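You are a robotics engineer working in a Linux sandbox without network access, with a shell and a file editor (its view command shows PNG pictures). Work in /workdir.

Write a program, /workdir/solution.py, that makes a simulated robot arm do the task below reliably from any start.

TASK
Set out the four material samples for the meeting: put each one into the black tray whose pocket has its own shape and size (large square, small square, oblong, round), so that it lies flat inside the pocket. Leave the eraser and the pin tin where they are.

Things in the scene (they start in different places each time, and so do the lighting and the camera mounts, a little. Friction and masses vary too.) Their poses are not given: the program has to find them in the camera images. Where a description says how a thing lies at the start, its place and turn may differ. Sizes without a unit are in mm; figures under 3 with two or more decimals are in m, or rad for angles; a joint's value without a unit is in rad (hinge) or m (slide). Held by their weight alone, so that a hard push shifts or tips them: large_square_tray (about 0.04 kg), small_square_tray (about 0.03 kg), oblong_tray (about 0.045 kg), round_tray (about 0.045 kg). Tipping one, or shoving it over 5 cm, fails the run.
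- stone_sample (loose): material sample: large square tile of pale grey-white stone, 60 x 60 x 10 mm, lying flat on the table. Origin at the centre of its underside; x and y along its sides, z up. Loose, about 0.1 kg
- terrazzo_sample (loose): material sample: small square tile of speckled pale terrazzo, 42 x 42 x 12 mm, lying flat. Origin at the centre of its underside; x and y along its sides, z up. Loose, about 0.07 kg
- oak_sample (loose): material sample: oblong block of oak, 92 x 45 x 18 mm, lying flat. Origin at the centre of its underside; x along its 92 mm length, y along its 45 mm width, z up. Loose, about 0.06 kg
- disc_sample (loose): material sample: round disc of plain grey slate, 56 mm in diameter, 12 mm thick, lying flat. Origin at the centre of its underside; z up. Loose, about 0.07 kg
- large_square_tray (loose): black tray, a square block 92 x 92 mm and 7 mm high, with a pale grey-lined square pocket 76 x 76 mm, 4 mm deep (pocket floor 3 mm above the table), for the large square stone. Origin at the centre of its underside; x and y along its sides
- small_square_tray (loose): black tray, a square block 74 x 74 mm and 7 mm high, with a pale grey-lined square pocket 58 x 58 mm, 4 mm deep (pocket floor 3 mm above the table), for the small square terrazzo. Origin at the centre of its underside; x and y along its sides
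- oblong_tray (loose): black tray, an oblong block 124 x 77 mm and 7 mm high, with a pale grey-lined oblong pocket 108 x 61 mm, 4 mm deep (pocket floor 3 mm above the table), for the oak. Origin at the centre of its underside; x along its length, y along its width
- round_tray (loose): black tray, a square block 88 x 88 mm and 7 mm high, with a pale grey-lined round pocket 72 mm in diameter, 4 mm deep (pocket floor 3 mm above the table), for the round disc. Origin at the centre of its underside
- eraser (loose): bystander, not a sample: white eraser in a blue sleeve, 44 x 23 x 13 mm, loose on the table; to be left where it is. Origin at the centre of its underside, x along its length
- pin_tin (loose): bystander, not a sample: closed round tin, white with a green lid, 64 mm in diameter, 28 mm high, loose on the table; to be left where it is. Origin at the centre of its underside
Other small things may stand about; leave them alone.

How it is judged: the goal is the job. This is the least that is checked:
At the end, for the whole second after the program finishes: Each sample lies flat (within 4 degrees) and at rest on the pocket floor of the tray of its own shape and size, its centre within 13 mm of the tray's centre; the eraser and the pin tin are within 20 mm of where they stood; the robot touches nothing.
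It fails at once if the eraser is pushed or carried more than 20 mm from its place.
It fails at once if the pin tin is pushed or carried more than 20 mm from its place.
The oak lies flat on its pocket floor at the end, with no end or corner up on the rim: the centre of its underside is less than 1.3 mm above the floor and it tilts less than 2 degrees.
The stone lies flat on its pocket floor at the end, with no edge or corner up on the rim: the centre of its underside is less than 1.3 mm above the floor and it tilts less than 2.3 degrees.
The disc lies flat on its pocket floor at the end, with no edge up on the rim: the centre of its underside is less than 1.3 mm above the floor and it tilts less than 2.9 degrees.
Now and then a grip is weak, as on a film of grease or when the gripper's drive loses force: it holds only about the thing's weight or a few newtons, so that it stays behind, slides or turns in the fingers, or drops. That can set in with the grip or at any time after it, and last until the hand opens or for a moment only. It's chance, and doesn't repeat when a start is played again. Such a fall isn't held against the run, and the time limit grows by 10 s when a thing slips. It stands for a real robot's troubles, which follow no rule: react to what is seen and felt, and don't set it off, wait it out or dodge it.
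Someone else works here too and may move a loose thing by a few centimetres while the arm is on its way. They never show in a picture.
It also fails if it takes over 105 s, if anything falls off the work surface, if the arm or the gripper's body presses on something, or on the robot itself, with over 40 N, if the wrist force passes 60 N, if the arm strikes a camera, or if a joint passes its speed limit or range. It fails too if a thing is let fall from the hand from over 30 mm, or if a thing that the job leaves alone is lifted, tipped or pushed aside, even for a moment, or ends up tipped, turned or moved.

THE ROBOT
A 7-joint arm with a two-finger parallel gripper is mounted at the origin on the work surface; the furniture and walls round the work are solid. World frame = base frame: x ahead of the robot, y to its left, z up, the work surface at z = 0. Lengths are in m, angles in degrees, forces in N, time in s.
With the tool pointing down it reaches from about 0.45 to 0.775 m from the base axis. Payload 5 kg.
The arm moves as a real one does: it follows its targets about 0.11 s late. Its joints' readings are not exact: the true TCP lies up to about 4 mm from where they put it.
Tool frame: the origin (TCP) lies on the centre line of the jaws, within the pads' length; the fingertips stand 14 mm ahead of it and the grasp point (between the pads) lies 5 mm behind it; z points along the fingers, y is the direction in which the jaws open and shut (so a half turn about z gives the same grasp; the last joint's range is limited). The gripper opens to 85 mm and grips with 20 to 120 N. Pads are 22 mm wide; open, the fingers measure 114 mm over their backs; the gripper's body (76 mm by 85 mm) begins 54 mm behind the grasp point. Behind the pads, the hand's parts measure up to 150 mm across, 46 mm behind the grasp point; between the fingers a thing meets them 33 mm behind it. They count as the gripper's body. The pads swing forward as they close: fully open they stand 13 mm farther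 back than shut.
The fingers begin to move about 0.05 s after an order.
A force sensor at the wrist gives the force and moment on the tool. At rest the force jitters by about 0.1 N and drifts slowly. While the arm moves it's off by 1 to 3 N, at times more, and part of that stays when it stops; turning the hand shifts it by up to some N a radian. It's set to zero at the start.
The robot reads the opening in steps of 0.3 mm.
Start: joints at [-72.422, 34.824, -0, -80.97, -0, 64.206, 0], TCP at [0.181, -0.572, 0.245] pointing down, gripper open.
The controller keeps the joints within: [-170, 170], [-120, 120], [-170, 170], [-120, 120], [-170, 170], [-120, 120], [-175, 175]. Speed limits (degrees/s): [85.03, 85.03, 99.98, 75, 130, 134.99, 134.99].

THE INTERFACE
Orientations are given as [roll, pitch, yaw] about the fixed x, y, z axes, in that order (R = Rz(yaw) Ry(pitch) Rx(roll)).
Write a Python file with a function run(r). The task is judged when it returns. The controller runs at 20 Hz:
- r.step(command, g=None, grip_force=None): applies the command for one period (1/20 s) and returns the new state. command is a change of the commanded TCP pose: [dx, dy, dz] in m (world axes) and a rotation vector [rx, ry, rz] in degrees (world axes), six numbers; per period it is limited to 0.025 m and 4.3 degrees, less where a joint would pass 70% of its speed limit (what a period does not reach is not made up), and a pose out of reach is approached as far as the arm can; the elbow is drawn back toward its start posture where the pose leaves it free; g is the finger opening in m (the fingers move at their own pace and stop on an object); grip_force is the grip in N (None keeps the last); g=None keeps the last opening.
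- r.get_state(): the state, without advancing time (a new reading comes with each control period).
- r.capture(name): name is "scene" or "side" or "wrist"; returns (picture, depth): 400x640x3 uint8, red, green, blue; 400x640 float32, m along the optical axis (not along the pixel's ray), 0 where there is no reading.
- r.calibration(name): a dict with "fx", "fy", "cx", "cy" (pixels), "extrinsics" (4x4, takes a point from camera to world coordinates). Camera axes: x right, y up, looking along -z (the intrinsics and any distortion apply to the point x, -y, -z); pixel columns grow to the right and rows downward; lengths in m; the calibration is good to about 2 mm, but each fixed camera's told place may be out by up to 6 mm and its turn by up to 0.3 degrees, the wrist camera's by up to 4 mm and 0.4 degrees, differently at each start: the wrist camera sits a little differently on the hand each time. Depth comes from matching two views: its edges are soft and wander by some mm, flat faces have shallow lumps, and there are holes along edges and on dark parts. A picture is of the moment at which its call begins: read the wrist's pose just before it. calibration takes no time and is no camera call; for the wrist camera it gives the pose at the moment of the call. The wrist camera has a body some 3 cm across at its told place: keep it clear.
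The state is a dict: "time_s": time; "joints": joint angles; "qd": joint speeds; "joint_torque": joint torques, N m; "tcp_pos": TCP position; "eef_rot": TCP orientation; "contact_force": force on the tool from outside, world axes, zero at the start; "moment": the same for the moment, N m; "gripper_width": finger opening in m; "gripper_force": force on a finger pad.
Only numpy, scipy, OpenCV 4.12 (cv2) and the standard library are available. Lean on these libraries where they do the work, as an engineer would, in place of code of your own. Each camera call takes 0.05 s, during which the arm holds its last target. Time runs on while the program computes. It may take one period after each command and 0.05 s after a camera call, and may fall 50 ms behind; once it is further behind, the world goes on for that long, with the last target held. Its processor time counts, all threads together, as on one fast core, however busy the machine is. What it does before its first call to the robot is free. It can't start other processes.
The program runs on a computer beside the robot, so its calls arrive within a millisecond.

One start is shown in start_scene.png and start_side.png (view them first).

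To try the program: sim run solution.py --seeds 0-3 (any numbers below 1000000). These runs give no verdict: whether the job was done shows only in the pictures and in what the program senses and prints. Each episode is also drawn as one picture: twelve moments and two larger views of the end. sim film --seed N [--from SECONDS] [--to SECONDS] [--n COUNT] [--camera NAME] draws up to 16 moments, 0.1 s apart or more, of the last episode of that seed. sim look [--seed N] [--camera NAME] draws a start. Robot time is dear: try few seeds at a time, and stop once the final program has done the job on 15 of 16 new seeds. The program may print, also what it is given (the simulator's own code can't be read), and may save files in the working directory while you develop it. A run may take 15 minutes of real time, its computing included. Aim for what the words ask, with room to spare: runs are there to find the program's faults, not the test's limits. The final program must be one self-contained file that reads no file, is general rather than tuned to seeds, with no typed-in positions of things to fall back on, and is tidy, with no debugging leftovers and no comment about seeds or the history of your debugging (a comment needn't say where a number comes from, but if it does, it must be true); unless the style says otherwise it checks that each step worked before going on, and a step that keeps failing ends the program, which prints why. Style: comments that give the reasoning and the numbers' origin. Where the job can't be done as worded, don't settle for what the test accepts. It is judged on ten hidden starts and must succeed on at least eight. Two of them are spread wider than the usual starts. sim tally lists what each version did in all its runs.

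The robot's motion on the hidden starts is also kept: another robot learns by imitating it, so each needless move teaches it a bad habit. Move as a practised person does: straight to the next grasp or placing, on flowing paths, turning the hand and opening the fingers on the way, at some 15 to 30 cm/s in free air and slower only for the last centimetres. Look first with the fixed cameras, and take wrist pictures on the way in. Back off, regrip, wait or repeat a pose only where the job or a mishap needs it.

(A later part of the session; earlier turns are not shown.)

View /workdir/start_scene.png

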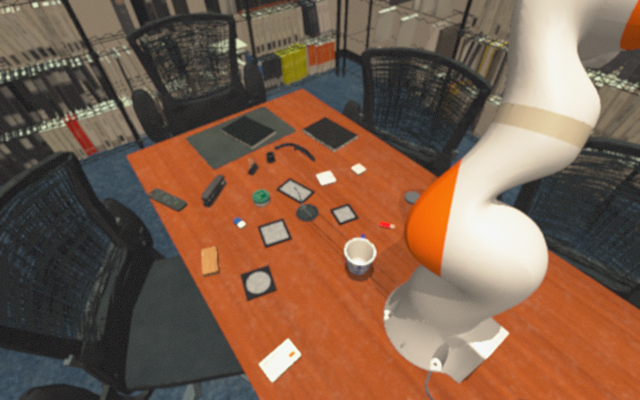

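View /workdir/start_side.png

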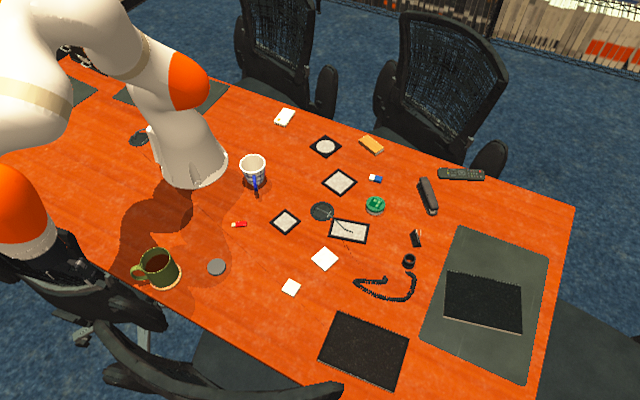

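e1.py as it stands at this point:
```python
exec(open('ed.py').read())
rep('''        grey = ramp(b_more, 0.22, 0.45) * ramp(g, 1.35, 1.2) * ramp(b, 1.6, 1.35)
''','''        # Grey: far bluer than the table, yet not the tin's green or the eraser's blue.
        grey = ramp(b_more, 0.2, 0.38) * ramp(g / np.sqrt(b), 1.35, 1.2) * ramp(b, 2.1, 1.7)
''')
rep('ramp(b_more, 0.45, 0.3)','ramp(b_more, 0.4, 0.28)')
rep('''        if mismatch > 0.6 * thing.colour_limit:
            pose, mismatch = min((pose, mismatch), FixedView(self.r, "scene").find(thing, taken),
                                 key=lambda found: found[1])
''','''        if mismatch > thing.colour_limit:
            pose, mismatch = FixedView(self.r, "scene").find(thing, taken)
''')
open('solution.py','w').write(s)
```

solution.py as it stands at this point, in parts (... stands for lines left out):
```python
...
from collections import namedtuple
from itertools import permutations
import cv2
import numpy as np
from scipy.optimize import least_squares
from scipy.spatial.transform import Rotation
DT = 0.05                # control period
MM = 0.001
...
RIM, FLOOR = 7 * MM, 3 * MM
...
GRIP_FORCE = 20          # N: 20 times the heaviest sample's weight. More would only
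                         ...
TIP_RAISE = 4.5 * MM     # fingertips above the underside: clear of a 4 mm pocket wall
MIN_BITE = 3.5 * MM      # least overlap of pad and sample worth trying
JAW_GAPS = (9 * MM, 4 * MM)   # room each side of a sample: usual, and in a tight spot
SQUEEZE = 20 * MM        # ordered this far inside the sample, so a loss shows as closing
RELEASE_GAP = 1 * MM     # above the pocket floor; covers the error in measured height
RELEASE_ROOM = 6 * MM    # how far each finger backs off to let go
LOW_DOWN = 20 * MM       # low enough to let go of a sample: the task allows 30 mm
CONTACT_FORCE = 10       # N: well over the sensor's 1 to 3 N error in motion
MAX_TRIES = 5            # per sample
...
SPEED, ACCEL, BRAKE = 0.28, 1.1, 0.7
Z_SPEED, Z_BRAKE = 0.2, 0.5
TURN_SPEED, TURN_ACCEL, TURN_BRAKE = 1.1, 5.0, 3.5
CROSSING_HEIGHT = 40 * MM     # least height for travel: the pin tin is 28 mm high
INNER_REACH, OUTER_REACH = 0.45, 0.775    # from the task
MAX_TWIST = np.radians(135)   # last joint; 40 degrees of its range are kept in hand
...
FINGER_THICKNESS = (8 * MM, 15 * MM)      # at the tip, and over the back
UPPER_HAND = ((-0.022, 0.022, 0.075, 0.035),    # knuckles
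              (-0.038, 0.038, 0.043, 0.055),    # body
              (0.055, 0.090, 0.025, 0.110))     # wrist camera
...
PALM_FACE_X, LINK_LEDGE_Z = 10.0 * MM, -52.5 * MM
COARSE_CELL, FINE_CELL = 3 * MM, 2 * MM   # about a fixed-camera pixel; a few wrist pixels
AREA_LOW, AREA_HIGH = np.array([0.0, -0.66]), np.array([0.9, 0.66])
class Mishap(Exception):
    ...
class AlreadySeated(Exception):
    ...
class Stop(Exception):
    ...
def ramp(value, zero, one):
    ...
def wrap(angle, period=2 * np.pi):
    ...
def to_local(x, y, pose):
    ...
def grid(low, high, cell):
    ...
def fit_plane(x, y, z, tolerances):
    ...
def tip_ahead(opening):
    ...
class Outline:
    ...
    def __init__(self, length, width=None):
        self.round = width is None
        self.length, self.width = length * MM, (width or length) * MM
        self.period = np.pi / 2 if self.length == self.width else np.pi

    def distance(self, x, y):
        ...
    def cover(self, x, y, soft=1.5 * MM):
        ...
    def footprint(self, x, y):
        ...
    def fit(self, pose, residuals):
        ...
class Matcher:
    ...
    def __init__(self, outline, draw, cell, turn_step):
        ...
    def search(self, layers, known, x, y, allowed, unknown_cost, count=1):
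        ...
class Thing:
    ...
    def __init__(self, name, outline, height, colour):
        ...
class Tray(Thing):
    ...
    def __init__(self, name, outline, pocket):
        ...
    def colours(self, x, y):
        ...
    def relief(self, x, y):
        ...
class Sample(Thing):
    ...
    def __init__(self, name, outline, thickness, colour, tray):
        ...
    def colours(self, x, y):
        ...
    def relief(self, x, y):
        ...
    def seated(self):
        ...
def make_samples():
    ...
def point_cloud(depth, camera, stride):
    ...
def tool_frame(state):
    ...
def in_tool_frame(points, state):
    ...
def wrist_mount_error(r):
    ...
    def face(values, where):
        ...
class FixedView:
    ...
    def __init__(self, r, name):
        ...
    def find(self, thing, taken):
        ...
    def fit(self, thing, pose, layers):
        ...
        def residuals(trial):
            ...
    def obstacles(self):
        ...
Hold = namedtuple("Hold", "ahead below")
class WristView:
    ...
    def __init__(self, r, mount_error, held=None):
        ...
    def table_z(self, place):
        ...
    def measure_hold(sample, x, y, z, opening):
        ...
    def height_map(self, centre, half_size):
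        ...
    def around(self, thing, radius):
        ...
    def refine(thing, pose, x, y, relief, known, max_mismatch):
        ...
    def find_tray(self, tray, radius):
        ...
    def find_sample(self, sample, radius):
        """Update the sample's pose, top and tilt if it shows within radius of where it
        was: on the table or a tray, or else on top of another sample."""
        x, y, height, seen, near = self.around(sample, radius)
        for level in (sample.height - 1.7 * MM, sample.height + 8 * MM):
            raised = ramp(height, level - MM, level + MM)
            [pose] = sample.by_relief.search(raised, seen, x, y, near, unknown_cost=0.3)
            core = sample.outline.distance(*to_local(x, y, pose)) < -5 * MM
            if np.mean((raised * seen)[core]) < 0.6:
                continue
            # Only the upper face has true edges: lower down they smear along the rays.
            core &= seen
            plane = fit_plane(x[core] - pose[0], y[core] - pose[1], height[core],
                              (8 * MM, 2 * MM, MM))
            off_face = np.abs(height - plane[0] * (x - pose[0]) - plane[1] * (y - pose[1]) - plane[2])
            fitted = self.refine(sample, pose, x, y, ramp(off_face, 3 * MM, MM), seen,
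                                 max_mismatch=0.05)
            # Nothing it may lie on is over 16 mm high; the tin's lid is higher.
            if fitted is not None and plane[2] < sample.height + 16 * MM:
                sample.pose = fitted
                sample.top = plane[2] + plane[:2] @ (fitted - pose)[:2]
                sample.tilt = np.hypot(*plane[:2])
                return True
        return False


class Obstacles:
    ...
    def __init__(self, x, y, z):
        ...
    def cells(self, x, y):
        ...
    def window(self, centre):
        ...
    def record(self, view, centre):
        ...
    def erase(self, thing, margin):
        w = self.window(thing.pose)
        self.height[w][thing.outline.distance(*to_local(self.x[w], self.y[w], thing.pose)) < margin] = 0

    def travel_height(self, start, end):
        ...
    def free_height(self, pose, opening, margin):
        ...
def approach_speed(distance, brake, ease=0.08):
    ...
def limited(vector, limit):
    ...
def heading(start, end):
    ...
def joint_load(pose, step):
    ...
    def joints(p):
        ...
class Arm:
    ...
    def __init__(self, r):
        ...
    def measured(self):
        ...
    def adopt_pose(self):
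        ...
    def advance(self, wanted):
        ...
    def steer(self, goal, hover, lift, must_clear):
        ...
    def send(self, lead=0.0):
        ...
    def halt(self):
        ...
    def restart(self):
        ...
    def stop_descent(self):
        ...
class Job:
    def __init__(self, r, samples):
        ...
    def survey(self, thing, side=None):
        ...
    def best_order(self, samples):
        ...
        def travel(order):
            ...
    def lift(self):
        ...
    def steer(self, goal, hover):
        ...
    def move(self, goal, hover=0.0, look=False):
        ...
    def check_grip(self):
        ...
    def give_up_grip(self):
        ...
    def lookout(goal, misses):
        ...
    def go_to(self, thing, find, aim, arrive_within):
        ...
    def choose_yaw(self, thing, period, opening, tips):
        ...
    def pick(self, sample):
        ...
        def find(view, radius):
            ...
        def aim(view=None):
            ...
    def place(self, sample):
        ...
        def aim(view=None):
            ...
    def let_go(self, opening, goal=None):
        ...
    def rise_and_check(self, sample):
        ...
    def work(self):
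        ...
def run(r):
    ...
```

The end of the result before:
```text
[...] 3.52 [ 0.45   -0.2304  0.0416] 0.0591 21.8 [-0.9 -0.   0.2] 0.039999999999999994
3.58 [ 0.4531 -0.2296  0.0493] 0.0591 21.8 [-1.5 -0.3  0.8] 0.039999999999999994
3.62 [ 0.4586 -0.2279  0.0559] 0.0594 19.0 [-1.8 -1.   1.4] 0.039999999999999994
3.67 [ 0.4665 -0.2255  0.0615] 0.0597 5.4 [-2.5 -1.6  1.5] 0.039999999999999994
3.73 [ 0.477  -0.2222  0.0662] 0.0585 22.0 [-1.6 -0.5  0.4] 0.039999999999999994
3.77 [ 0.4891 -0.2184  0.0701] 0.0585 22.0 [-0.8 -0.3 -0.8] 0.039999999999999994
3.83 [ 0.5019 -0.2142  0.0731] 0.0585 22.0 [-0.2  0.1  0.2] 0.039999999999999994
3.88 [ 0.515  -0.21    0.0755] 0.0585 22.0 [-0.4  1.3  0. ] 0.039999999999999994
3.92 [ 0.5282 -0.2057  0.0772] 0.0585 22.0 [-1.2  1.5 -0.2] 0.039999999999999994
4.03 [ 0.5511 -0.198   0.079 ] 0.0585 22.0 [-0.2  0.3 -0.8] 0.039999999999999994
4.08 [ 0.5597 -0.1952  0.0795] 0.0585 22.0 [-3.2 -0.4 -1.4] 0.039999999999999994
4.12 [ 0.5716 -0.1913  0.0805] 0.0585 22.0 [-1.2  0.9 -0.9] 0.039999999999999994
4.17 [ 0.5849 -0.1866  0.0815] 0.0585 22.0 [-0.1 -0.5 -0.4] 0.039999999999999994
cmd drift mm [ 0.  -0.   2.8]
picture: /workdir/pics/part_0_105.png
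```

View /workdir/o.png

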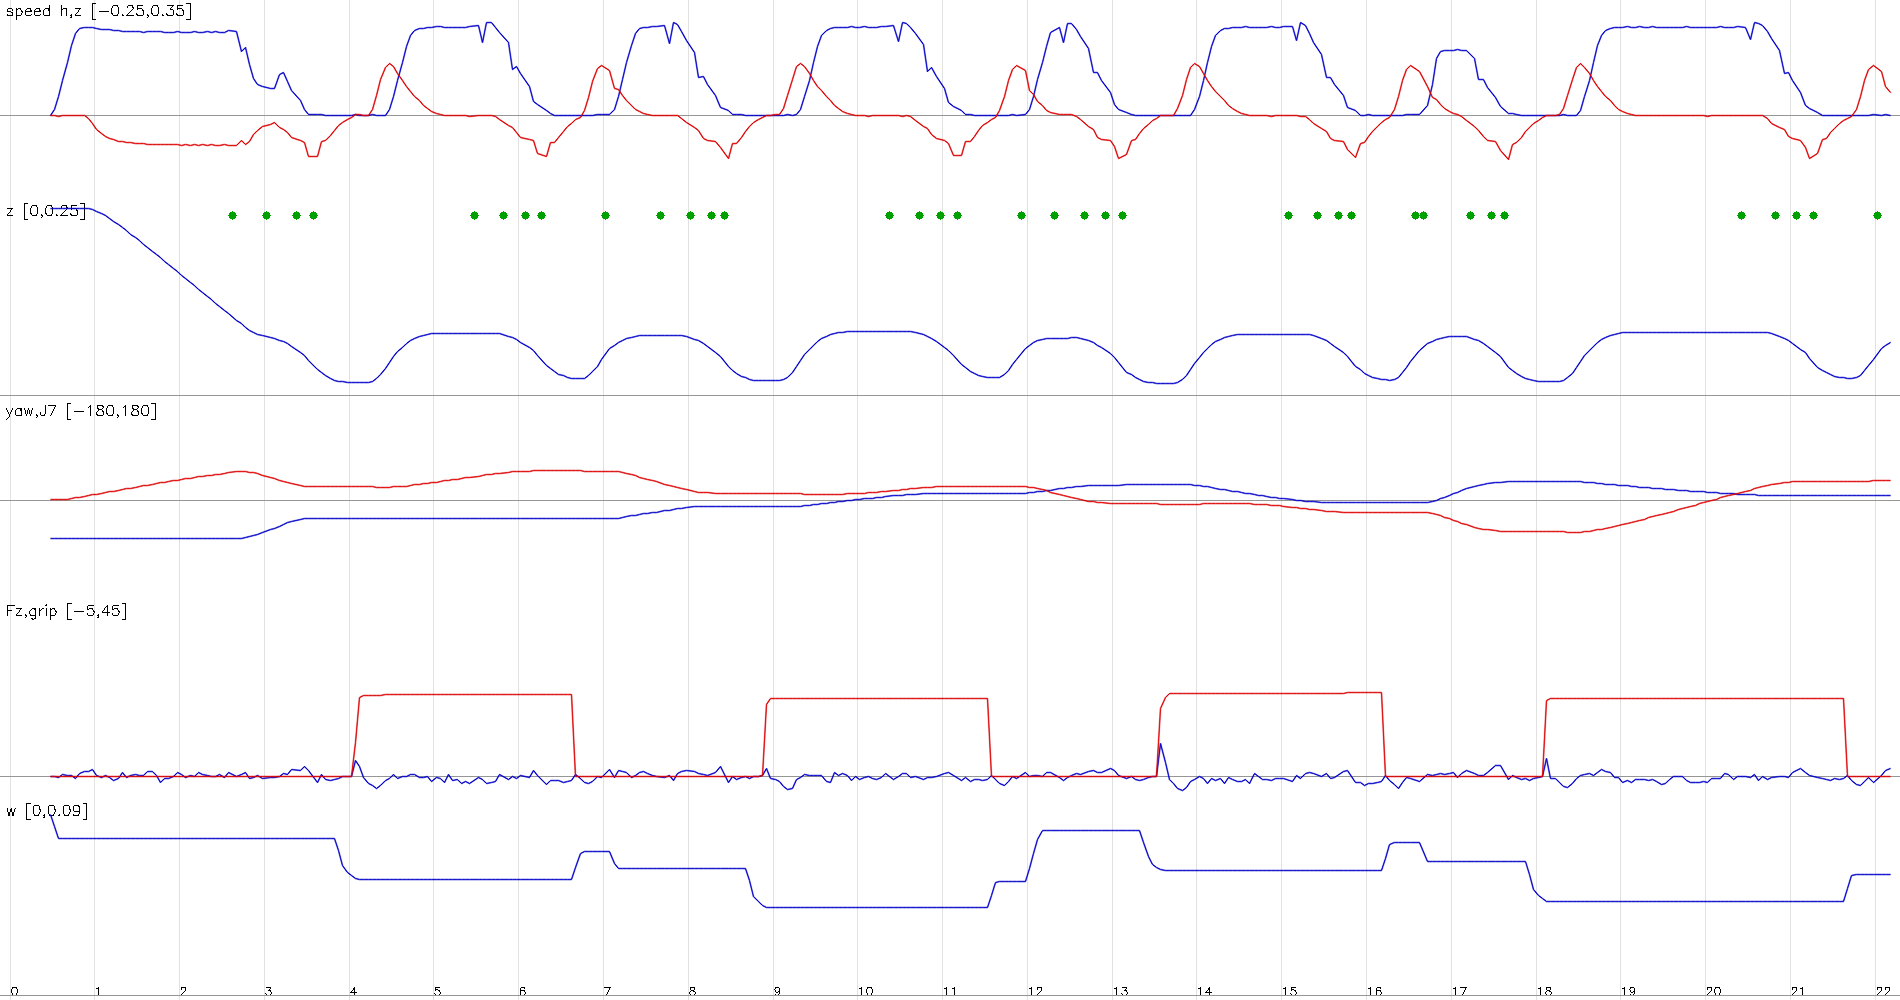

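```bash
cd /workdir; awk 'length>100{print FILENAME": "FNR}' solution.py; sed -n 1,65p solution.py; sed -n '/^class Arm/,$p' solution.py
```

```text
solution.py: 488
solution.py: 534
solution.py: 772
"""Set four material samples into the trays that fit them.

The fixed cameras find samples and trays by colour and outline, to about a
centimetre. On the way in, the wrist camera's depth refines that to about a
millimetre and follows anything that was moved. Arm and table are very stiff
(a touch measured over 40 N/mm), so heights are found by sight, not by feel:
a sample is let go 1 mm above its pocket floor, and checked on the way up.

Units are m, s and rad. A hand pose is (x, y, z, yaw), tool pointing down;
a thing's pose is (x, y, yaw).
"""
from collections import namedtuple
from itertools import permutations

import cv2
import numpy as np
from scipy.optimize import least_squares
from scipy.spatial.transform import Rotation

DT = 0.05                # control period
MM = 0.001

# Trays, from the task: rim 7 mm and pocket floor 3 mm above the table.
RIM, FLOOR = 7 * MM, 3 * MM

# Grasping and placing.
GRIP_FORCE = 20          # N: 20 times the heaviest sample's weight. More would only
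                         # press it on the table, as the pads swing forward.
TIP_RAISE = 4.5 * MM     # fingertips above the underside: clear of a 4 mm pocket wall
MIN_BITE = 3.5 * MM      # least overlap of pad and sample worth trying
JAW_GAPS = (9 * MM, 4 * MM)   # room each side of a sample: usual, and in a tight spot
SQUEEZE = 20 * MM        # ordered this far inside the sample, so a loss shows as closing
RELEASE_GAP = 1 * MM     # above the pocket floor; covers the error in measured height
RELEASE_ROOM = 6 * MM    # how far each finger backs off to let go
LOW_DOWN = 20 * MM       # low enough to let go of a sample: the task allows 30 mm
CONTACT_FORCE = 10       # N: well over the sensor's 1 to 3 N error in motion
MAX_TRIES = 5            # per sample

# Motion: a practised person's pace, braking harder across than down.
SPEED, ACCEL, BRAKE = 0.28, 1.1, 0.7
Z_SPEED, Z_BRAKE = 0.2, 0.5
TURN_SPEED, TURN_ACCEL, TURN_BRAKE = 1.1, 5.0, 3.5
CROSSING_HEIGHT = 40 * MM     # least height for travel: the pin tin is 28 mm high
INNER_REACH, OUTER_REACH = 0.45, 0.775    # from the task
MAX_TWIST = np.radians(135)   # last joint; 40 degrees of its range are kept in hand

# The hand as boxes in the tool frame: x from, x to, half width in y (None: the
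# fingers, whose half width follows the opening), height above the fingertips.
# From the task's figures and the wrist camera's told place.
FINGER_THICKNESS = (8 * MM, 15 * MM)      # at the tip, and over the back
UPPER_HAND = ((-0.022, 0.022, 0.075, 0.035),    # knuckles
              (-0.038, 0.038, 0.043, 0.055),    # body
              (0.055, 0.090, 0.025, 0.110))     # wrist camera

# Where the open hand's own faces lie in the tool frame: the mean of what the
# wrist camera measured over many mountings, whose errors average out.
PALM_FACE_X, LINK_LEDGE_Z = 10.0 * MM, -52.5 * MM

COARSE_CELL, FINE_CELL = 3 * MM, 2 * MM   # about a fixed-camera pixel; a few wrist pixels
AREA_LOW, AREA_HIGH = np.array([0.0, -0.66]), np.array([0.9, 0.66])


class Mishap(Exception):
    """A step did not work, and may be tried again."""

class Arm:
    """Steers a smooth reference towards a goal that may change at any time."""

    def __init__(self, r):
        self.r = r
        self.state = r.get_state()
        self.opening = None
        self.adopt_pose()

    def measured(self):
        return np.append(self.state["tcp_pos"], np.radians(self.state["eef_rot"][2]))

    def adopt_pose(self):
        """Take the resting arm's pose as the one commanded."""
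        self.sent = self.measured()
        azimuth = np.arctan2(self.sent[1], self.sent[0])
        self.sent[3] = azimuth + wrap(self.sent[3] - azimuth)
        self.pose, self.velocity = self.sent.copy(), np.zeros(4)

    def advance(self, wanted):
        """One period of the reference, its velocity tending to the one wanted."""
        wanted = wanted / max(1, joint_load(self.pose, wanted * DT) / 0.6)
        change = wanted - self.velocity
        self.velocity += np.concatenate([limited(change[:2], ACCEL * DT),
                                         limited(change[2:3], ACCEL * DT),
                                         limited(change[3:], TURN_ACCEL * DT)])
        self.pose += self.velocity * DT

    def steer(self, goal, hover, lift, must_clear):
        """Advance to hover above goal along one rounded path: up, across and straight
        down. lift is the height of the hand's or its load's lowest point above the
        table, must_clear that of anything tall ahead."""
        distance = np.linalg.norm(goal[:2] - self.pose[:2])
        turn = goal[3] - self.pose[3]
        miss = distance + 0.05 * abs(turn)    # how far a finger is from being lined up

        # A funnel over the goal: the last 30 mm down are open only when lined up,
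        # and travel is 60 mm up. From higher up, glide in at a slope of 0.35.
        funnel = np.interp(miss, [1.5 * MM, 6 * MM, 0.03, 0.07], [0, 0.03, 0.05, 0.06])
        z = goal[2] + max(hover, funnel)
        z = np.clip(self.pose[2], z, z + 0.35 * max(0, distance - 0.07))
        if miss < 12 * MM:    # nearly lined up: the goal itself was checked for room
            must_clear = 0.0
        if must_clear:
            z = max(z, self.pose[2] - lift + must_clear)
        rise = z - self.pose[2]
        # Sideways motion fades in while rising; only fine corrections are made low down.
        needed = max(CROSSING_HEIGHT, must_clear)
        freedom = max(ramp(lift, needed - 0.02, needed), 0.4 * (miss < 8 * MM))

        # Travel and turn so as to finish both together, the turn a little ahead.
        speed = min(SPEED * freedom, approach_speed(distance, BRAKE))
        rate = min(TURN_SPEED * freedom, approach_speed(turn, TURN_BRAKE))
        if distance > 0.03:
            speed = min(speed, TURN_SPEED * distance / max(abs(turn), 1e-6))
            rate = min(rate, 1.3 * SPEED * abs(turn) / distance)
        climb = np.sign(rise) * min(Z_SPEED, approach_speed(rise, Z_BRAKE))
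        velocity = limited(np.append(speed * heading(self.pose[:2], goal[:2]), climb), SPEED)
        self.advance(np.append(velocity, np.sign(turn) * rate))

    def send(self, lead=0.0):
        """Command the reference, lead periods ahead. The step is kept inside the
        controller's limits, because what the controller cuts off is lost."""
        step = self.pose + lead * DT * self.velocity - self.sent
        step /= max(1, joint_load(self.sent, step) / 0.66,
                    np.linalg.norm(step[:3]) / 0.0245, abs(step[3]) / np.radians(4.2))
        self.sent += step
        self.state = self.r.step([*step[:3], 0, 0, np.degrees(step[3])],
                                 g=self.opening, grip_force=GRIP_FORCE)

    def halt(self):
        while np.any(np.abs(self.velocity) > 1e-6):
            self.advance(np.zeros(4))
            self.send()

    def restart(self):
        self.halt()
        for _ in range(5):    # twice the arm's lag
            self.send()
        self.adopt_pose()

    def stop_descent(self):
        """Stop at once, taking back the travel that the lagging arm has not made yet."""
        self.pose[2] = self.state["tcp_pos"][2] + MM
        self.velocity[:] = 0
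        self.send()


# ---------------------------------------------------------------- the job

class Job:
    def __init__(self, r, samples):
        self.r, self.samples = r, samples
        self.arm = Arm(r)
        self.mount_error = wrist_mount_error(r)
        self.table_z = 0.0
        self.held, self.hold = None, None    # the sample in the hand, and how it sits
        side = FixedView(r, "side")
        self.obstacles = Obstacles(*side.obstacles())
        # The most distinctive first: a small pocket could pass for the stone, and the
        # disc for the terrazzo, if their places were not taken already.
        self.things = [s.tray for s in samples] + sorted(samples, key=lambda s: -s.outline.length)
        for thing in self.things:
            if not self.survey(thing, side):
                raise Stop(f"the fixed cameras do not show the {thing.name}")

    def survey(self, thing, side=None):
        """Locate a thing with the sharp side camera, or failing that the scene camera."""
        taken = [t.pose for t in self.things if t is not thing and t.pose is not None]
        pose, mismatch = (side or FixedView(self.r, "side")).find(thing, taken)
        if mismatch > thing.colour_limit:
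            pose, mismatch = FixedView(self.r, "scene").find(thing, taken)
        if mismatch > thing.colour_limit:
            return False
        thing.pose = pose
        return True

    def best_order(self, samples):
        """The order with the least empty-handed travel."""
        def travel(order):
            starts = [self.arm.pose] + [s.tray.pose for s in order]
            return sum(np.linalg.norm(s.pose[:2] - p[:2]) for s, p in zip(order, starts))
        return list(min(permutations(samples), key=travel))

    # -- moving while looking

    def lift(self):
        below = self.hold.below if self.held else tip_ahead(self.arm.state["gripper_width"])
        return self.arm.pose[2] - below - self.table_z

    def steer(self, goal, hover):
        here = self.arm.pose[:2]
        ahead = here + limited(goal[:2] - here, 0.1)
        self.arm.steer(goal, hover, self.lift(), self.obstacles.travel_height(here, ahead))

    def move(self, goal, hover=0.0, look=False):
        """One period towards goal, and a wrist picture if asked for. The target stands
        still for the picture's period, so half of that step is sent beforehand."""
        self.steer(goal, hover)
        self.arm.send(lead=0.5 if look else 0.0)
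        self.check_grip()
        if not look:
            return None
        view = WristView(self.r, self.mount_error, self.held)
        self.steer(goal, hover)
        if view.hold:
            self.hold = view.hold
        elif self.held and self.arm.state["gripper_force"] < 1:
            self.give_up_grip()    # neither seen nor felt, though the fingers stayed put
        return view

    def check_grip(self):
        """The fingers close in when the sample is gone. Low down, react at the first
        sign, or they would land on top of it. High up, be sure before opening them."""
        if self.held:
            closed_in = self.held.outline.width - self.arm.state["gripper_width"]
            if closed_in > (5 * MM if self.lift() < LOW_DOWN else 12 * MM):
                self.give_up_grip()

    def give_up_grip(self):
        arm, sample = self.arm, self.held
        low = self.lift() < LOW_DOWN
        # It lies about where the hand is: it left a moment ago, and flew on since.
        sample.pose, sample.top = arm.measured()[[0, 1, 3]], sample.height
        self.held = None
        arm.opening = sample.outline.width + 2 * JAW_GAPS[0]
        if low and arm.velocity[2] < 0:
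            arm.stop_descent()
        arm.halt()
        raise Mishap("it slipped from the fingers")

    @staticmethod
    def lookout(goal, misses):
        """Where to look from after so many pictures in vain: further back, so that what
        the hand hides comes out in front of it, but within reach."""
        back = 0.04 * min(misses, 3) * np.array([np.cos(goal[3]), np.sin(goal[3])])
        place = goal[:2] - back
        if misses:
            place *= np.clip(np.linalg.norm(place), INNER_REACH, OUTER_REACH) / np.linalg.norm(place)
        return np.array([*place, goal[2], goal[3]])

    def go_to(self, thing, find, aim, arrive_within):
        """Bring the hand down on a thing. find(view, radius) looks for it in a wrist
        picture; aim(view) gives the hand's goal from what is known. Returns that goal,
        or None if the hand met something before it arrived."""
        arm = self.arm
        goal, in_sight, misses = aim(), False, 0
        last_look, last_way = -np.inf, np.inf
        deadline = arm.state["time_s"] + 15
        calm_force = arm.state["contact_force"][2]
        while arm.state["time_s"] < deadline:
            # Never go down on a thing unseen, or before the fingers have opened.
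            if in_sight:
                target = goal
                ready = self.held or arm.state["gripper_width"] > arm.opening - 3 * MM
                hover = 0.0 if ready else 0.03
            else:
                target, hover = self.lookout(goal, misses), 0.05 + 0.03 * min(misses, 4)
            across = np.linalg.norm(target[:2] - arm.pose[:2])
            way = across + abs(arm.pose[2] - target[2])
            if way < 8 * MM and np.linalg.norm((arm.measured() - arm.pose)[:2]) > 5 * MM:
                arm.restart()    # the controller cut a step short: steer on from the true pose
                continue
            if in_sight and way < arrive_within and abs(goal[3] - arm.pose[3]) < 0.02:
                return goal

            # Pictures begin 20 cm out, as the thing comes into view, and follow each
            # time the way has about halved: four on an ordinary approach.
            due = way < 0.55 * last_way or arm.state["time_s"] > last_look + 0.5
            overhead = across < 0.02
            if in_sight:
                useful = way > 18 * MM    # any later, the arm could not act on it
            else:
                useful = self.lift() > CROSSING_HEIGHT and (overhead or way < 0.2)
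            view = self.move(target, hover, look=due and useful)

            force = arm.state["contact_force"][2]
            if force - calm_force > CONTACT_FORCE and arm.velocity[2] < 0:
                arm.stop_descent()
                return None
            calm_force += 0.2 * (force - calm_force)    # follows the sensor's drift
            if view is None:
                continue
            last_look, last_way = arm.state["time_s"], way
            # 60 mm covers a nudge of a few centimetres; search wider once it is missing.
            in_sight = find(view, 0.06) or (overhead and find(view, 0.16))
            if in_sight:
                self.table_z, misses = view.table_z(thing.pose), 0
                goal = aim(view)
            elif overhead:
                misses, last_way = misses + 1, 0.0
                if misses > 5:
                    raise Mishap(f"the {thing.name} cannot be found")
                before = thing.pose
                if misses > 1 and self.survey(thing):
                    goal = aim()
                    if np.linalg.norm(thing.pose[:2] - before[:2]) > 0.05:
                        misses = 0
        arm.halt()
        raise Mishap(f"the hand did not reach the {thing.name}")

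    def choose_yaw(self, thing, period, opening, tips):
        """Of the hand's turns that fit the thing, the one that is clear of its
        neighbours with the least turning. Returns (cost, yaw, free height)."""
        now = self.arm.pose[3]
        azimuth = np.arctan2(thing.pose[1], thing.pose[0])
        if period:
            yaws = now + wrap(thing.pose[2] - now, period) + period * np.arange(-3, 4)
        else:
            yaws = now + np.radians(np.arange(-180, 181, 20))    # the disc: any turn will do
        best = (np.inf,)
        for yaw in sorted(yaws[np.abs(yaws - azimuth) < MAX_TWIST], key=lambda a: abs(a - now)):
            # Costs are in rad of turning: a near miss is worth a quarter turn to
            # avoid, a collision any turn.
            cost = abs(yaw - now) + 0.1 * abs(yaw - azimuth)
            if cost < best[0]:
                pose = np.append(thing.pose[:2], yaw)
                free, roomy = (self.obstacles.free_height(pose, opening, margin)
                               for margin in (1.5 * MM, 6 * MM))
                cost += 10 * ramp(free - tips, 0, 10 * MM) + 1.6 * ramp(roomy - tips, 0, 5 * MM)
                best = min(best, (cost, yaw, free))
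        return best

    # -- the steps

    def pick(self, sample):
        """Grasp the sample by its sides, wherever it lies."""
        arm, outline = self.arm, sample.outline
        self.obstacles.erase(sample, 20 * MM)    # the fixed cameras' error

        def find(view, radius):
            if not view.find_sample(sample, radius):
                return False
            if np.linalg.norm(sample.pose[:2] - sample.tray.pose[:2]) < 0.03:
                if view.find_tray(sample.tray, 0.03) and sample.seated():
                    raise AlreadySeated
            return True

        def aim(view=None):
            if view:
                self.obstacles.record(view, sample.pose)
                self.obstacles.erase(sample, 4 * MM)
            tips = sample.top - sample.height + TIP_RAISE
            options = []
            for extra_cost, gap in enumerate(JAW_GAPS):
                opening = outline.width + 2 * gap
                cost, yaw, free = self.choose_yaw(sample, 0 if outline.round else outline.period,
                                                  opening, tips)
                options.append((cost + extra_cost, yaw, free, opening))
            _, yaw, free, arm.opening = min(options)
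            # Only a picture from right above can rule the grasp out.
            overhead = view and np.linalg.norm(sample.pose[:2] - arm.pose[:2]) < 0.02
            if overhead and free > sample.top + 2 * MM:
                arm.halt()
                raise Mishap("there is no room for the fingers")
            tips = np.clip(free, tips, sample.top - MIN_BITE)    # higher over a rim
            return np.array([*sample.pose[:2], self.table_z + tips + tip_ahead(outline.width), yaw])

        goal = self.go_to(sample, find, aim, arrive_within=3 * MM)
        if goal is None:
            raise Mishap("the fingers met something on the way down")
        # Close up to the sample while the hand settles, then squeeze over 0.2 s. The
        # pads swing forward by about a fifth of their travel: the hand rises as much.
        arm.opening = outline.width + 2 * MM
        for _ in range(20):
            self.move(goal)
            if arm.state["gripper_width"] < outline.width + 8 * MM:
                break
        for _ in range(4):
            arm.opening -= 1.5 * MM
            goal[2] += 0.25 * MM
            self.move(goal)
        arm.opening = outline.width - SQUEEZE
        for _ in range(10):
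            before = arm.state["gripper_width"]
            self.move(goal)
            width = arm.state["gripper_width"]
            if abs(width - before) < MM:
                break
        # The pads give by about 2 mm.
        if abs(width - outline.width) > 5 * MM:
            self.let_go(outline.width + 2 * JAW_GAPS[0])
            raise Mishap(f"the fingers closed to {width / MM:.0f} mm")
        self.held = sample
        self.hold = Hold(0.0, arm.pose[2] - self.table_z - sample.top + sample.height)

    def place(self, sample):
        """Carry the held sample to its tray and let it go just above the pocket floor."""
        tray, outline = sample.tray, sample.outline

        def aim(view=None):
            if view:
                self.obstacles.record(view, tray.pose)
            self.obstacles.erase(tray, 4 * MM)
            _, yaw, _ = self.choose_yaw(tray, 0 if outline.round else outline.period,
                                        outline.width + 2 * RELEASE_ROOM, FLOOR + TIP_RAISE)
            centre = tray.pose[:2] - self.hold.ahead * np.array([np.cos(yaw), np.sin(yaw)])
            return np.array([*centre, self.table_z + FLOOR + RELEASE_GAP + self.hold.below, yaw])

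        try:
            goal = self.go_to(tray, lambda view, radius: view.find_tray(tray, radius), aim,
                              arrive_within=0.6 * MM)
        except Mishap as mishap:
            if self.held:
                raise Stop(f"{mishap}; the {sample.name} is still in the hand") from None
            raise
        if goal is None and self.lift() > LOW_DOWN:
            raise Stop(f"the {sample.name} met something too high up to let go")
        sample.pose = tray.pose.copy()
        self.held = None
        self.let_go(outline.width + 2 * RELEASE_ROOM, goal)

    def let_go(self, opening, goal=None):
        arm = self.arm
        goal = arm.pose.copy() if goal is None else goal
        arm.opening = opening
        # The arm answers 0.11 s late, by when the fingers have opened the rest.
        for _ in range(20):
            self.move(goal)
            if arm.state["gripper_width"] > opening - 1.6 * RELEASE_ROOM:
                return
        raise Stop("the fingers do not open")

    def rise_and_check(self, sample):
        """Look at the result while lifting away, as soon as the fingers are above it."""
        above = self.arm.pose + [0, 0, 0.06, 0]
        for height in (0.03, 0.05, 0.055):
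            while self.arm.pose[2] < above[2] - 0.06 + height:
                self.move(above)
            view = self.move(above, look=True)
            if view.find_sample(sample, 0.03):
                view.find_tray(sample.tray, 0.02)
                self.obstacles.record(view, sample.pose)
                if sample.seated():
                    return
                break
        raise Mishap("it does not lie flat in its pocket")

    def work(self):
        waiting = self.best_order(self.samples)
        while waiting:
            sample = waiting[0]
            sample.tries += 1
            try:
                self.pick(sample)
                self.place(sample)
                self.rise_and_check(sample)
            except AlreadySeated:
                waiting.pop(0)
            except Mishap as mishap:
                print(f"{sample.name}: {mishap}")
                if sample.tries == MAX_TRIES:
                    raise Stop(f"the {sample.name} failed {MAX_TRIES} times") from None
            else:
                waiting.pop(0)
        # End well clear of the last sample.
        above = self.arm.pose + [0, 0, max(0, 0.07 - self.lift()), 0]
        while self.lift() < 0.06:
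            self.move(above)
        self.arm.halt()


def run(r):
    cv2.setNumThreads(1)    # the time of all threads counts, so more would gain nothing
    samples = make_samples()
    try:
        Job(r, samples).work()
        print("All four samples lie in their trays.")
    except Stop as reason:
        print(f"Stopped: {reason}.")
```

```bash
cd /workdir; cat > e1.py <<'E'
exec(open('ed.py').read())
rep('''by colour and outline, to about a
centimetre. On the way in, the wrist camera's depth refines that to about a
millimetre''','''by colour and outline, to 1 or 2 cm.
On the way in, the wrist camera's depth refines that to about a
millimetre''')
between('The fixed cameras find','\n\nUnits are','''The fixed cameras find samples and trays by colour and outline, to 1 or 2 cm.
On the way in, the wrist camera's depth refines that to about a millimetre and
follows anything that was moved. Arm and table are very stiff (a touch measured
over 40 N/mm), so heights are found by sight, not by feel: a sample is let go
1 mm above its pocket floor, and checked on the way up. A sample that slips, or
does not lie flat, is found and fetched again.''')
between('# Motion: a pract','CROSSING_HEIGHT =','''# Motion, per s and per s^2: within the 15 to 30 cm/s of a practised person. Braking
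# is planned gentler than ACCEL allows, which leaves room for late corrections.
SPEED, ACCEL, BRAKE = 0.28, 1.1, 0.7
Z_SPEED, Z_BRAKE = 0.2, 0.5
TURN_SPEED, TURN_ACCEL, TURN_BRAKE = 1.1, 5.0, 3.5
''')
between('# The hand as boxes','UPPER_HAND =','''# The hand's bulk, from the task's figures and what the wrist camera shows of it.
FINGER_THICKNESS = (8 * MM, 15 * MM)      # at the tip, and over the back
# Boxes in the tool frame: x from, x to, half width in y, height above the fingertips.
''')
rep('The pads give by about 2 mm.','The pads give by 1 to 2 mm; any other width means a bad grasp.')
rep('''        self.period = np.pi / 2 if self.length == self.width else np.pi
''','''        # The turn that brings it back onto itself; 0 where any turn does.
        self.period = 0 if self.round else np.pi / 2 if self.length == self.width else np.pi
''')
rep('''self.choose_yaw(sample, 0 if outline.round else outline.period,
                                                  opening, tips)''','self.choose_yaw(sample, outline.period, opening, tips)')
rep('''self.choose_yaw(tray, 0 if outline.round else outline.period,
                                        outline.width + 2 * RELEASE_ROOM, FLOOR + TIP_RAISE)''','''self.choose_yaw(tray, outline.period, outline.width + 2 * RELEASE_ROOM,
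                                        FLOOR + TIP_RAISE)''')
rep('''            place *= np.clip(np.linalg.norm(place), INNER_REACH, OUTER_REACH) / np.linalg.norm(place)
''','''            radius = np.linalg.norm(place)
            place *= np.clip(radius, INNER_REACH, OUTER_REACH) / radius
''')
rep('''        self.height[w][thing.outline.distance(*to_local(self.x[w], self.y[w], thing.pose)) < margin] = 0
''','''        outside = thing.outline.distance(*to_local(self.x[w], self.y[w], thing.pose))
        self.height[w][outside < margin] = 0
''')
rep('''            off_face = np.abs(height - plane[0] * (x - pose[0]) - plane[1] * (y - pose[1]) - plane[2])
            fitted = self.refine(sample, pose, x, y, ramp(off_face, 3 * MM, MM), seen,
                                 max_mismatch=0.05)''','''            face = plane[0] * (x - pose[0]) + plane[1] * (y - pose[1]) + plane[2]
            on_face = ramp(np.abs(height - face), 3 * MM, MM)
            fitted = self.refine(sample, pose, x, y, on_face, seen, max_mismatch=0.05)''')
rep('''        """One period of the reference, its velocity tending to the one wanted."""''','''        """One period of the reference, its velocity tending to the one wanted. It asks
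        60% of a joint's speed at most, short of the 70% the controller allows."""''')
rep('''    def restart(self):
''','''    def restart(self):
        """Come to rest and steer on from where the arm really is."""
''')
rep('cut a step short: steer on from the true pose','must have cut a step short')
open('solution.py','w').write(s)
E
python3 e1.py; sim run solution.py --seeds 2000-2007 | tee f1.txt | grep -v picture
```

```text
seed 2000: ran (21.1 s, 0.35 s of it while the program computed)
  peaks (forces smoothed over 0.04 s; joint_speed as a share of its limit): {'wrist_N': 13.36, 'joint_speed': 0.66}; upsets: ['stone_sample was moved 18 mm at 1.2 s']
  printed:
    All four samples lie in their trays.
seed 2001: ran (19.12 s, 0.38 s of it while the program computed)
  peaks (forces smoothed over 0.04 s; joint_speed as a share of its limit): {'wrist_N': 8.12, 'joint_speed': 0.58}
  printed:
    All four samples lie in their trays.
seed 2002: ran (21.61 s, 0.36 s of it while the program computed)
  peaks (forces smoothed over 0.04 s; joint_speed as a share of its limit): {'wrist_N': 8.1, 'joint_speed': 0.66}
  printed:
    All four samples lie in their trays.
seed 2003: ran (21.46 s, 0.36 s of it while the program computed)
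  peaks (forces smoothed over 0.04 s; joint_speed as a share of its limit): {'wrist_N': 11.89, 'joint_speed': 0.66}
  printed:
    All four samples lie in their trays.
seed 2004: ran (20.01 s, 0.36 s of it while the program computed)
  peaks (forces smoothed over 0.04 s; joint_speed as a share of its limit): {'wrist_N': 8.42, 'joint_speed': 0.66}; upsets: ['stone_sample was moved 35 mm at 4.1 s']
  printed:
    All four samples lie in their trays.
seed 2005: ran (25.34 s, 0.34 s of it while the program computed)
  peaks (forces smoothed over 0.04 s; joint_speed as a share of its limit): {'wrist_N': 10.35, 'joint_speed': 0.57}; upsets: ['stone_sample was moved 27 mm at 1.2 s']
  printed:
    All four samples lie in their trays.
seed 2006: ran (22.7 s, 0.35 s of it while the program computed)
  peaks (forces smoothed over 0.04 s; joint_speed as a share of its limit): {'wrist_N': 11.63, 'joint_speed': 0.66}; upsets: ['stone_sample was moved 24 mm at 5.5 s']
  printed:
    All four samples lie in their trays.
seed 2007: ran (21.13 s, 0.38 s of it while the program computed)
  peaks (forces smoothed over 0.04 s; joint_speed as a share of its limit): {'wrist_N': 9.85, 'joint_speed': 0.65}; upsets: ['stone_sample was moved 34 mm at 6.3 s']
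  printed:
    All four samples lie in their trays.
8 run
```

```bash
cd /workdir; sim run solution.py --seeds 2008-2015 | tee f2.txt | grep -v picture; python3 - <<'E'
import re,cv2,numpy as np
fs=re.findall(r'picture: (\S+)',open('/workdir/f1.txt').read()+open('/workdir/f2.txt').read())
t=[]
for f in fs:
    im=cv2.imread(f)[675:,600:][90:370,130:500]; im=cv2.convertScaleAbs(cv2.resize(im,None,fx=1.35,fy=1.35,interpolation=cv2.INTER_CUBIC),alpha=1.3); cv2.putText(im,f[-8:-4],(5,20),0,.7,(0,255,255),2); t.append(im)
cv2.imwrite('/workdir/o.png',np.vstack([np.hstack(t[i:i+4]) for i in range(0,16,4)]))
E
sim tally | tail -30
```

View /workdir/o.png

```text
seed 2008: ran (21.16 s, 0.36 s of it while the program computed)
  peaks (forces smoothed over 0.04 s; joint_speed as a share of its limit): {'wrist_N': 10.61, 'joint_speed': 0.65}
  printed:
    All four samples lie in their trays.
seed 2009: ran (24.92 s, 0.37 s of it while the program computed)
  peaks (forces smoothed over 0.04 s; joint_speed as a share of its limit): {'wrist_N': 9.96, 'joint_speed': 0.63}; upsets: ['stone_sample was moved 31 mm at 2.1 s']
  printed:
    All four samples lie in their trays.
seed 2010: ran (24.47 s, 0.38 s of it while the program computed)
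  peaks (forces smoothed over 0.04 s; joint_speed as a share of its limit): {'wrist_N': 11.73, 'joint_speed': 0.66}
  printed:
    All four samples lie in their trays.
seed 2011: ran (23.87 s, 0.37 s of it while the program computed)
  peaks (forces smoothed over 0.04 s; joint_speed as a share of its limit): {'wrist_N': 11.47, 'joint_speed': 0.62}; upsets: ['stone_sample was moved 30 mm at 1.9 s']
  printed:
    All four samples lie in their trays.
seed 2012: ran (22.95 s, 0.35 s of it while the program computed)
  peaks (forces smoothed over 0.04 s; joint_speed as a share of its limit): {'wrist_N': 10.89, 'joint_speed': 0.61}
  printed:
    All four samples lie in their trays.
seed 2013: ran (24.91 s, 0.36 s of it while the program computed)
  peaks (forces smoothed over 0.04 s; joint_speed as a share of its limit): {'wrist_N': 12.42, 'joint_speed': 0.6}; upsets: ['stone_sample was moved 24 mm at 7.0 s']
  printed:
    All four samples lie in their trays.
seed 2014: ran (22.61 s, 0.36 s of it while the program computed)
  peaks (forces smoothed over 0.04 s; joint_speed as a share of its limit): {'wrist_N': 12.89, 'joint_speed': 0.66}; upsets: ['stone_sample was moved 28 mm at 3.8 s']
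  printed:
    All four samples lie in their trays.
seed 2015: ran (24.17 s, 0.37 s of it while the program computed)
  peaks (forces smoothed over 0.04 s; joint_speed as a share of its limit): {'wrist_N': 13.04, 'joint_speed': 0.66}; upsets: ['stone_sample was moved 31 mm at 3.8 s']
  printed:
    All four samples lie in their trays.
8 run
version 1, grab.py: 2 runs, on seeds 0-1; peak wrist force 0 N, highest fall 0 mm, largest shift of a thing to be left alone 0 mm
version 2, grab.py: 16 runs, on seeds 0-15; peak wrist force 0 N, highest fall 0 mm, largest shift of a thing to be left alone 0 mm
version 3, probe.py: 1 runs, on seeds 0; peak wrist force 47 N, highest fall 0 mm, largest shift of a thing to be left alone 0 mm
version 4, dev.py: 2 runs, on seeds 0-1; peak wrist force 0 N, highest fall 0 mm, largest shift of a thing to be left alone 0 mm
version 5, dev.py: 2 runs, on seeds 0-1; peak wrist force 39 N, highest fall 0 mm, largest shift of a thing to be left alone 0 mm
version 6, dev.py: 4 runs, on seeds 2-5; peak wrist force 41 N, highest fall 0 mm, largest shift of a thing to be left alone 0 mm
version 7, dev.py: 4 runs, on seeds 3,6-7,15; peak wrist force 15 N, highest fall 0 mm, largest shift of a thing to be left alone 0 mm
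version 8, faults.py: 3 runs, on seeds 8-10; peak wrist force 14 N, highest fall 50 mm, largest shift of a thing to be left alone 0 mm
version 9, faults.py: 3 runs, on seeds 11-13; peak wrist force 28 N, highest fall 20 mm, largest shift of a thing to be left alone 0 mm
version 10, dev.py: 8 runs, on seeds 100-107; peak wrist force 14 N, highest fall 1 mm, largest shift of a thing to be left alone 0 mm
version 11, solution.py as it stands: 16 runs, on seeds 2000-2015; peak wrist force 13 N, highest fall 0 mm, largest shift of a thing to be left alone 0 mm
```

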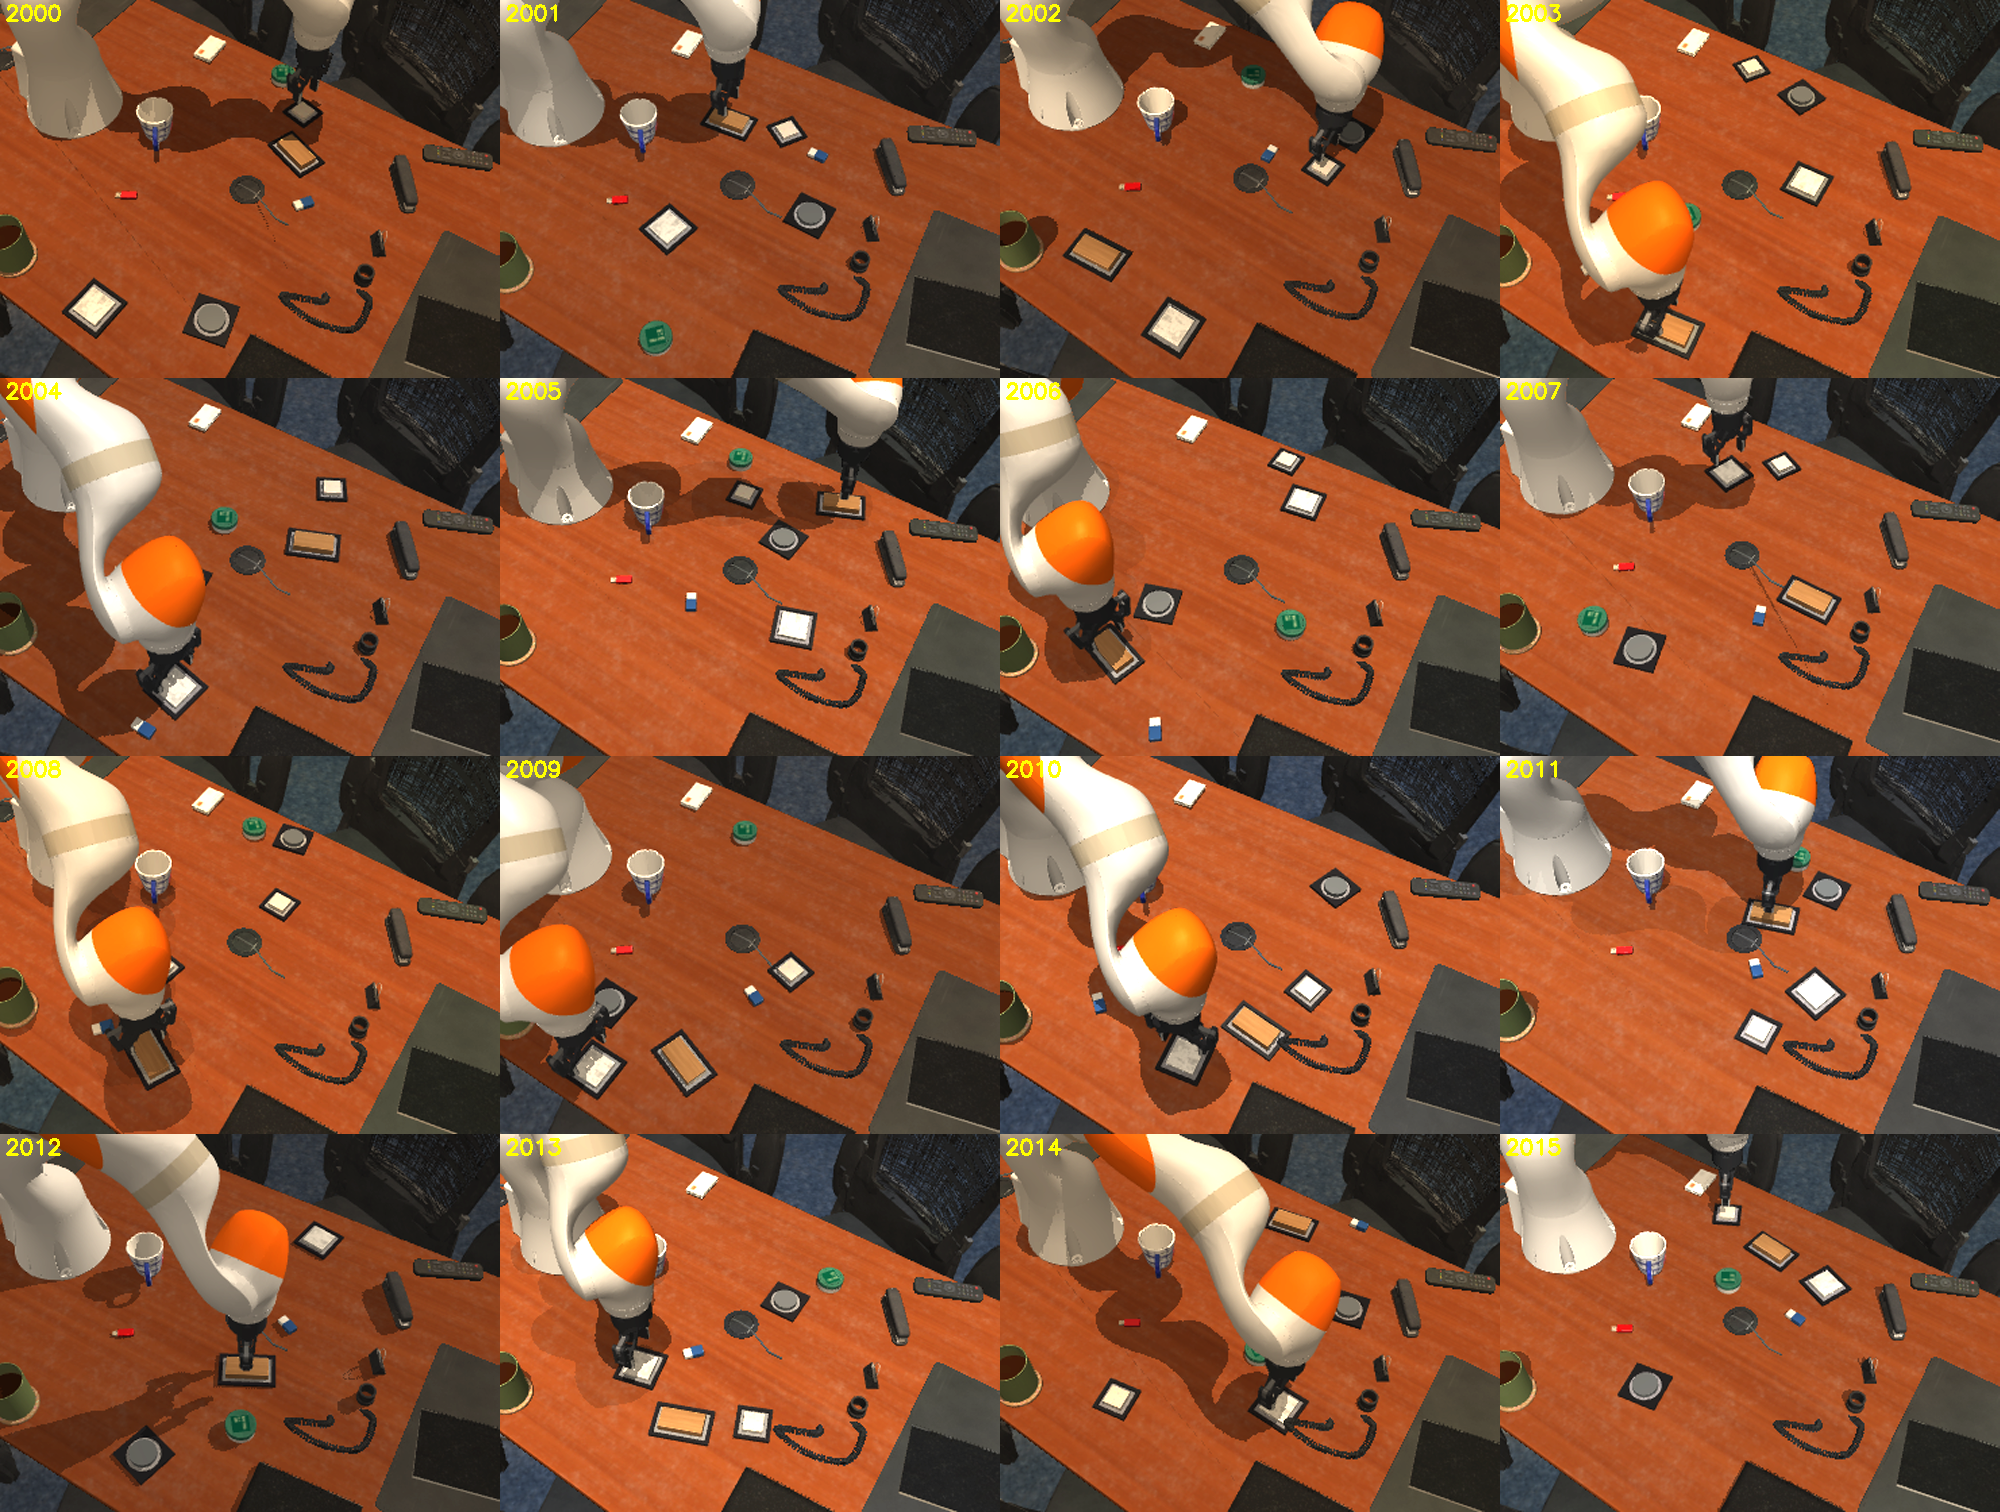

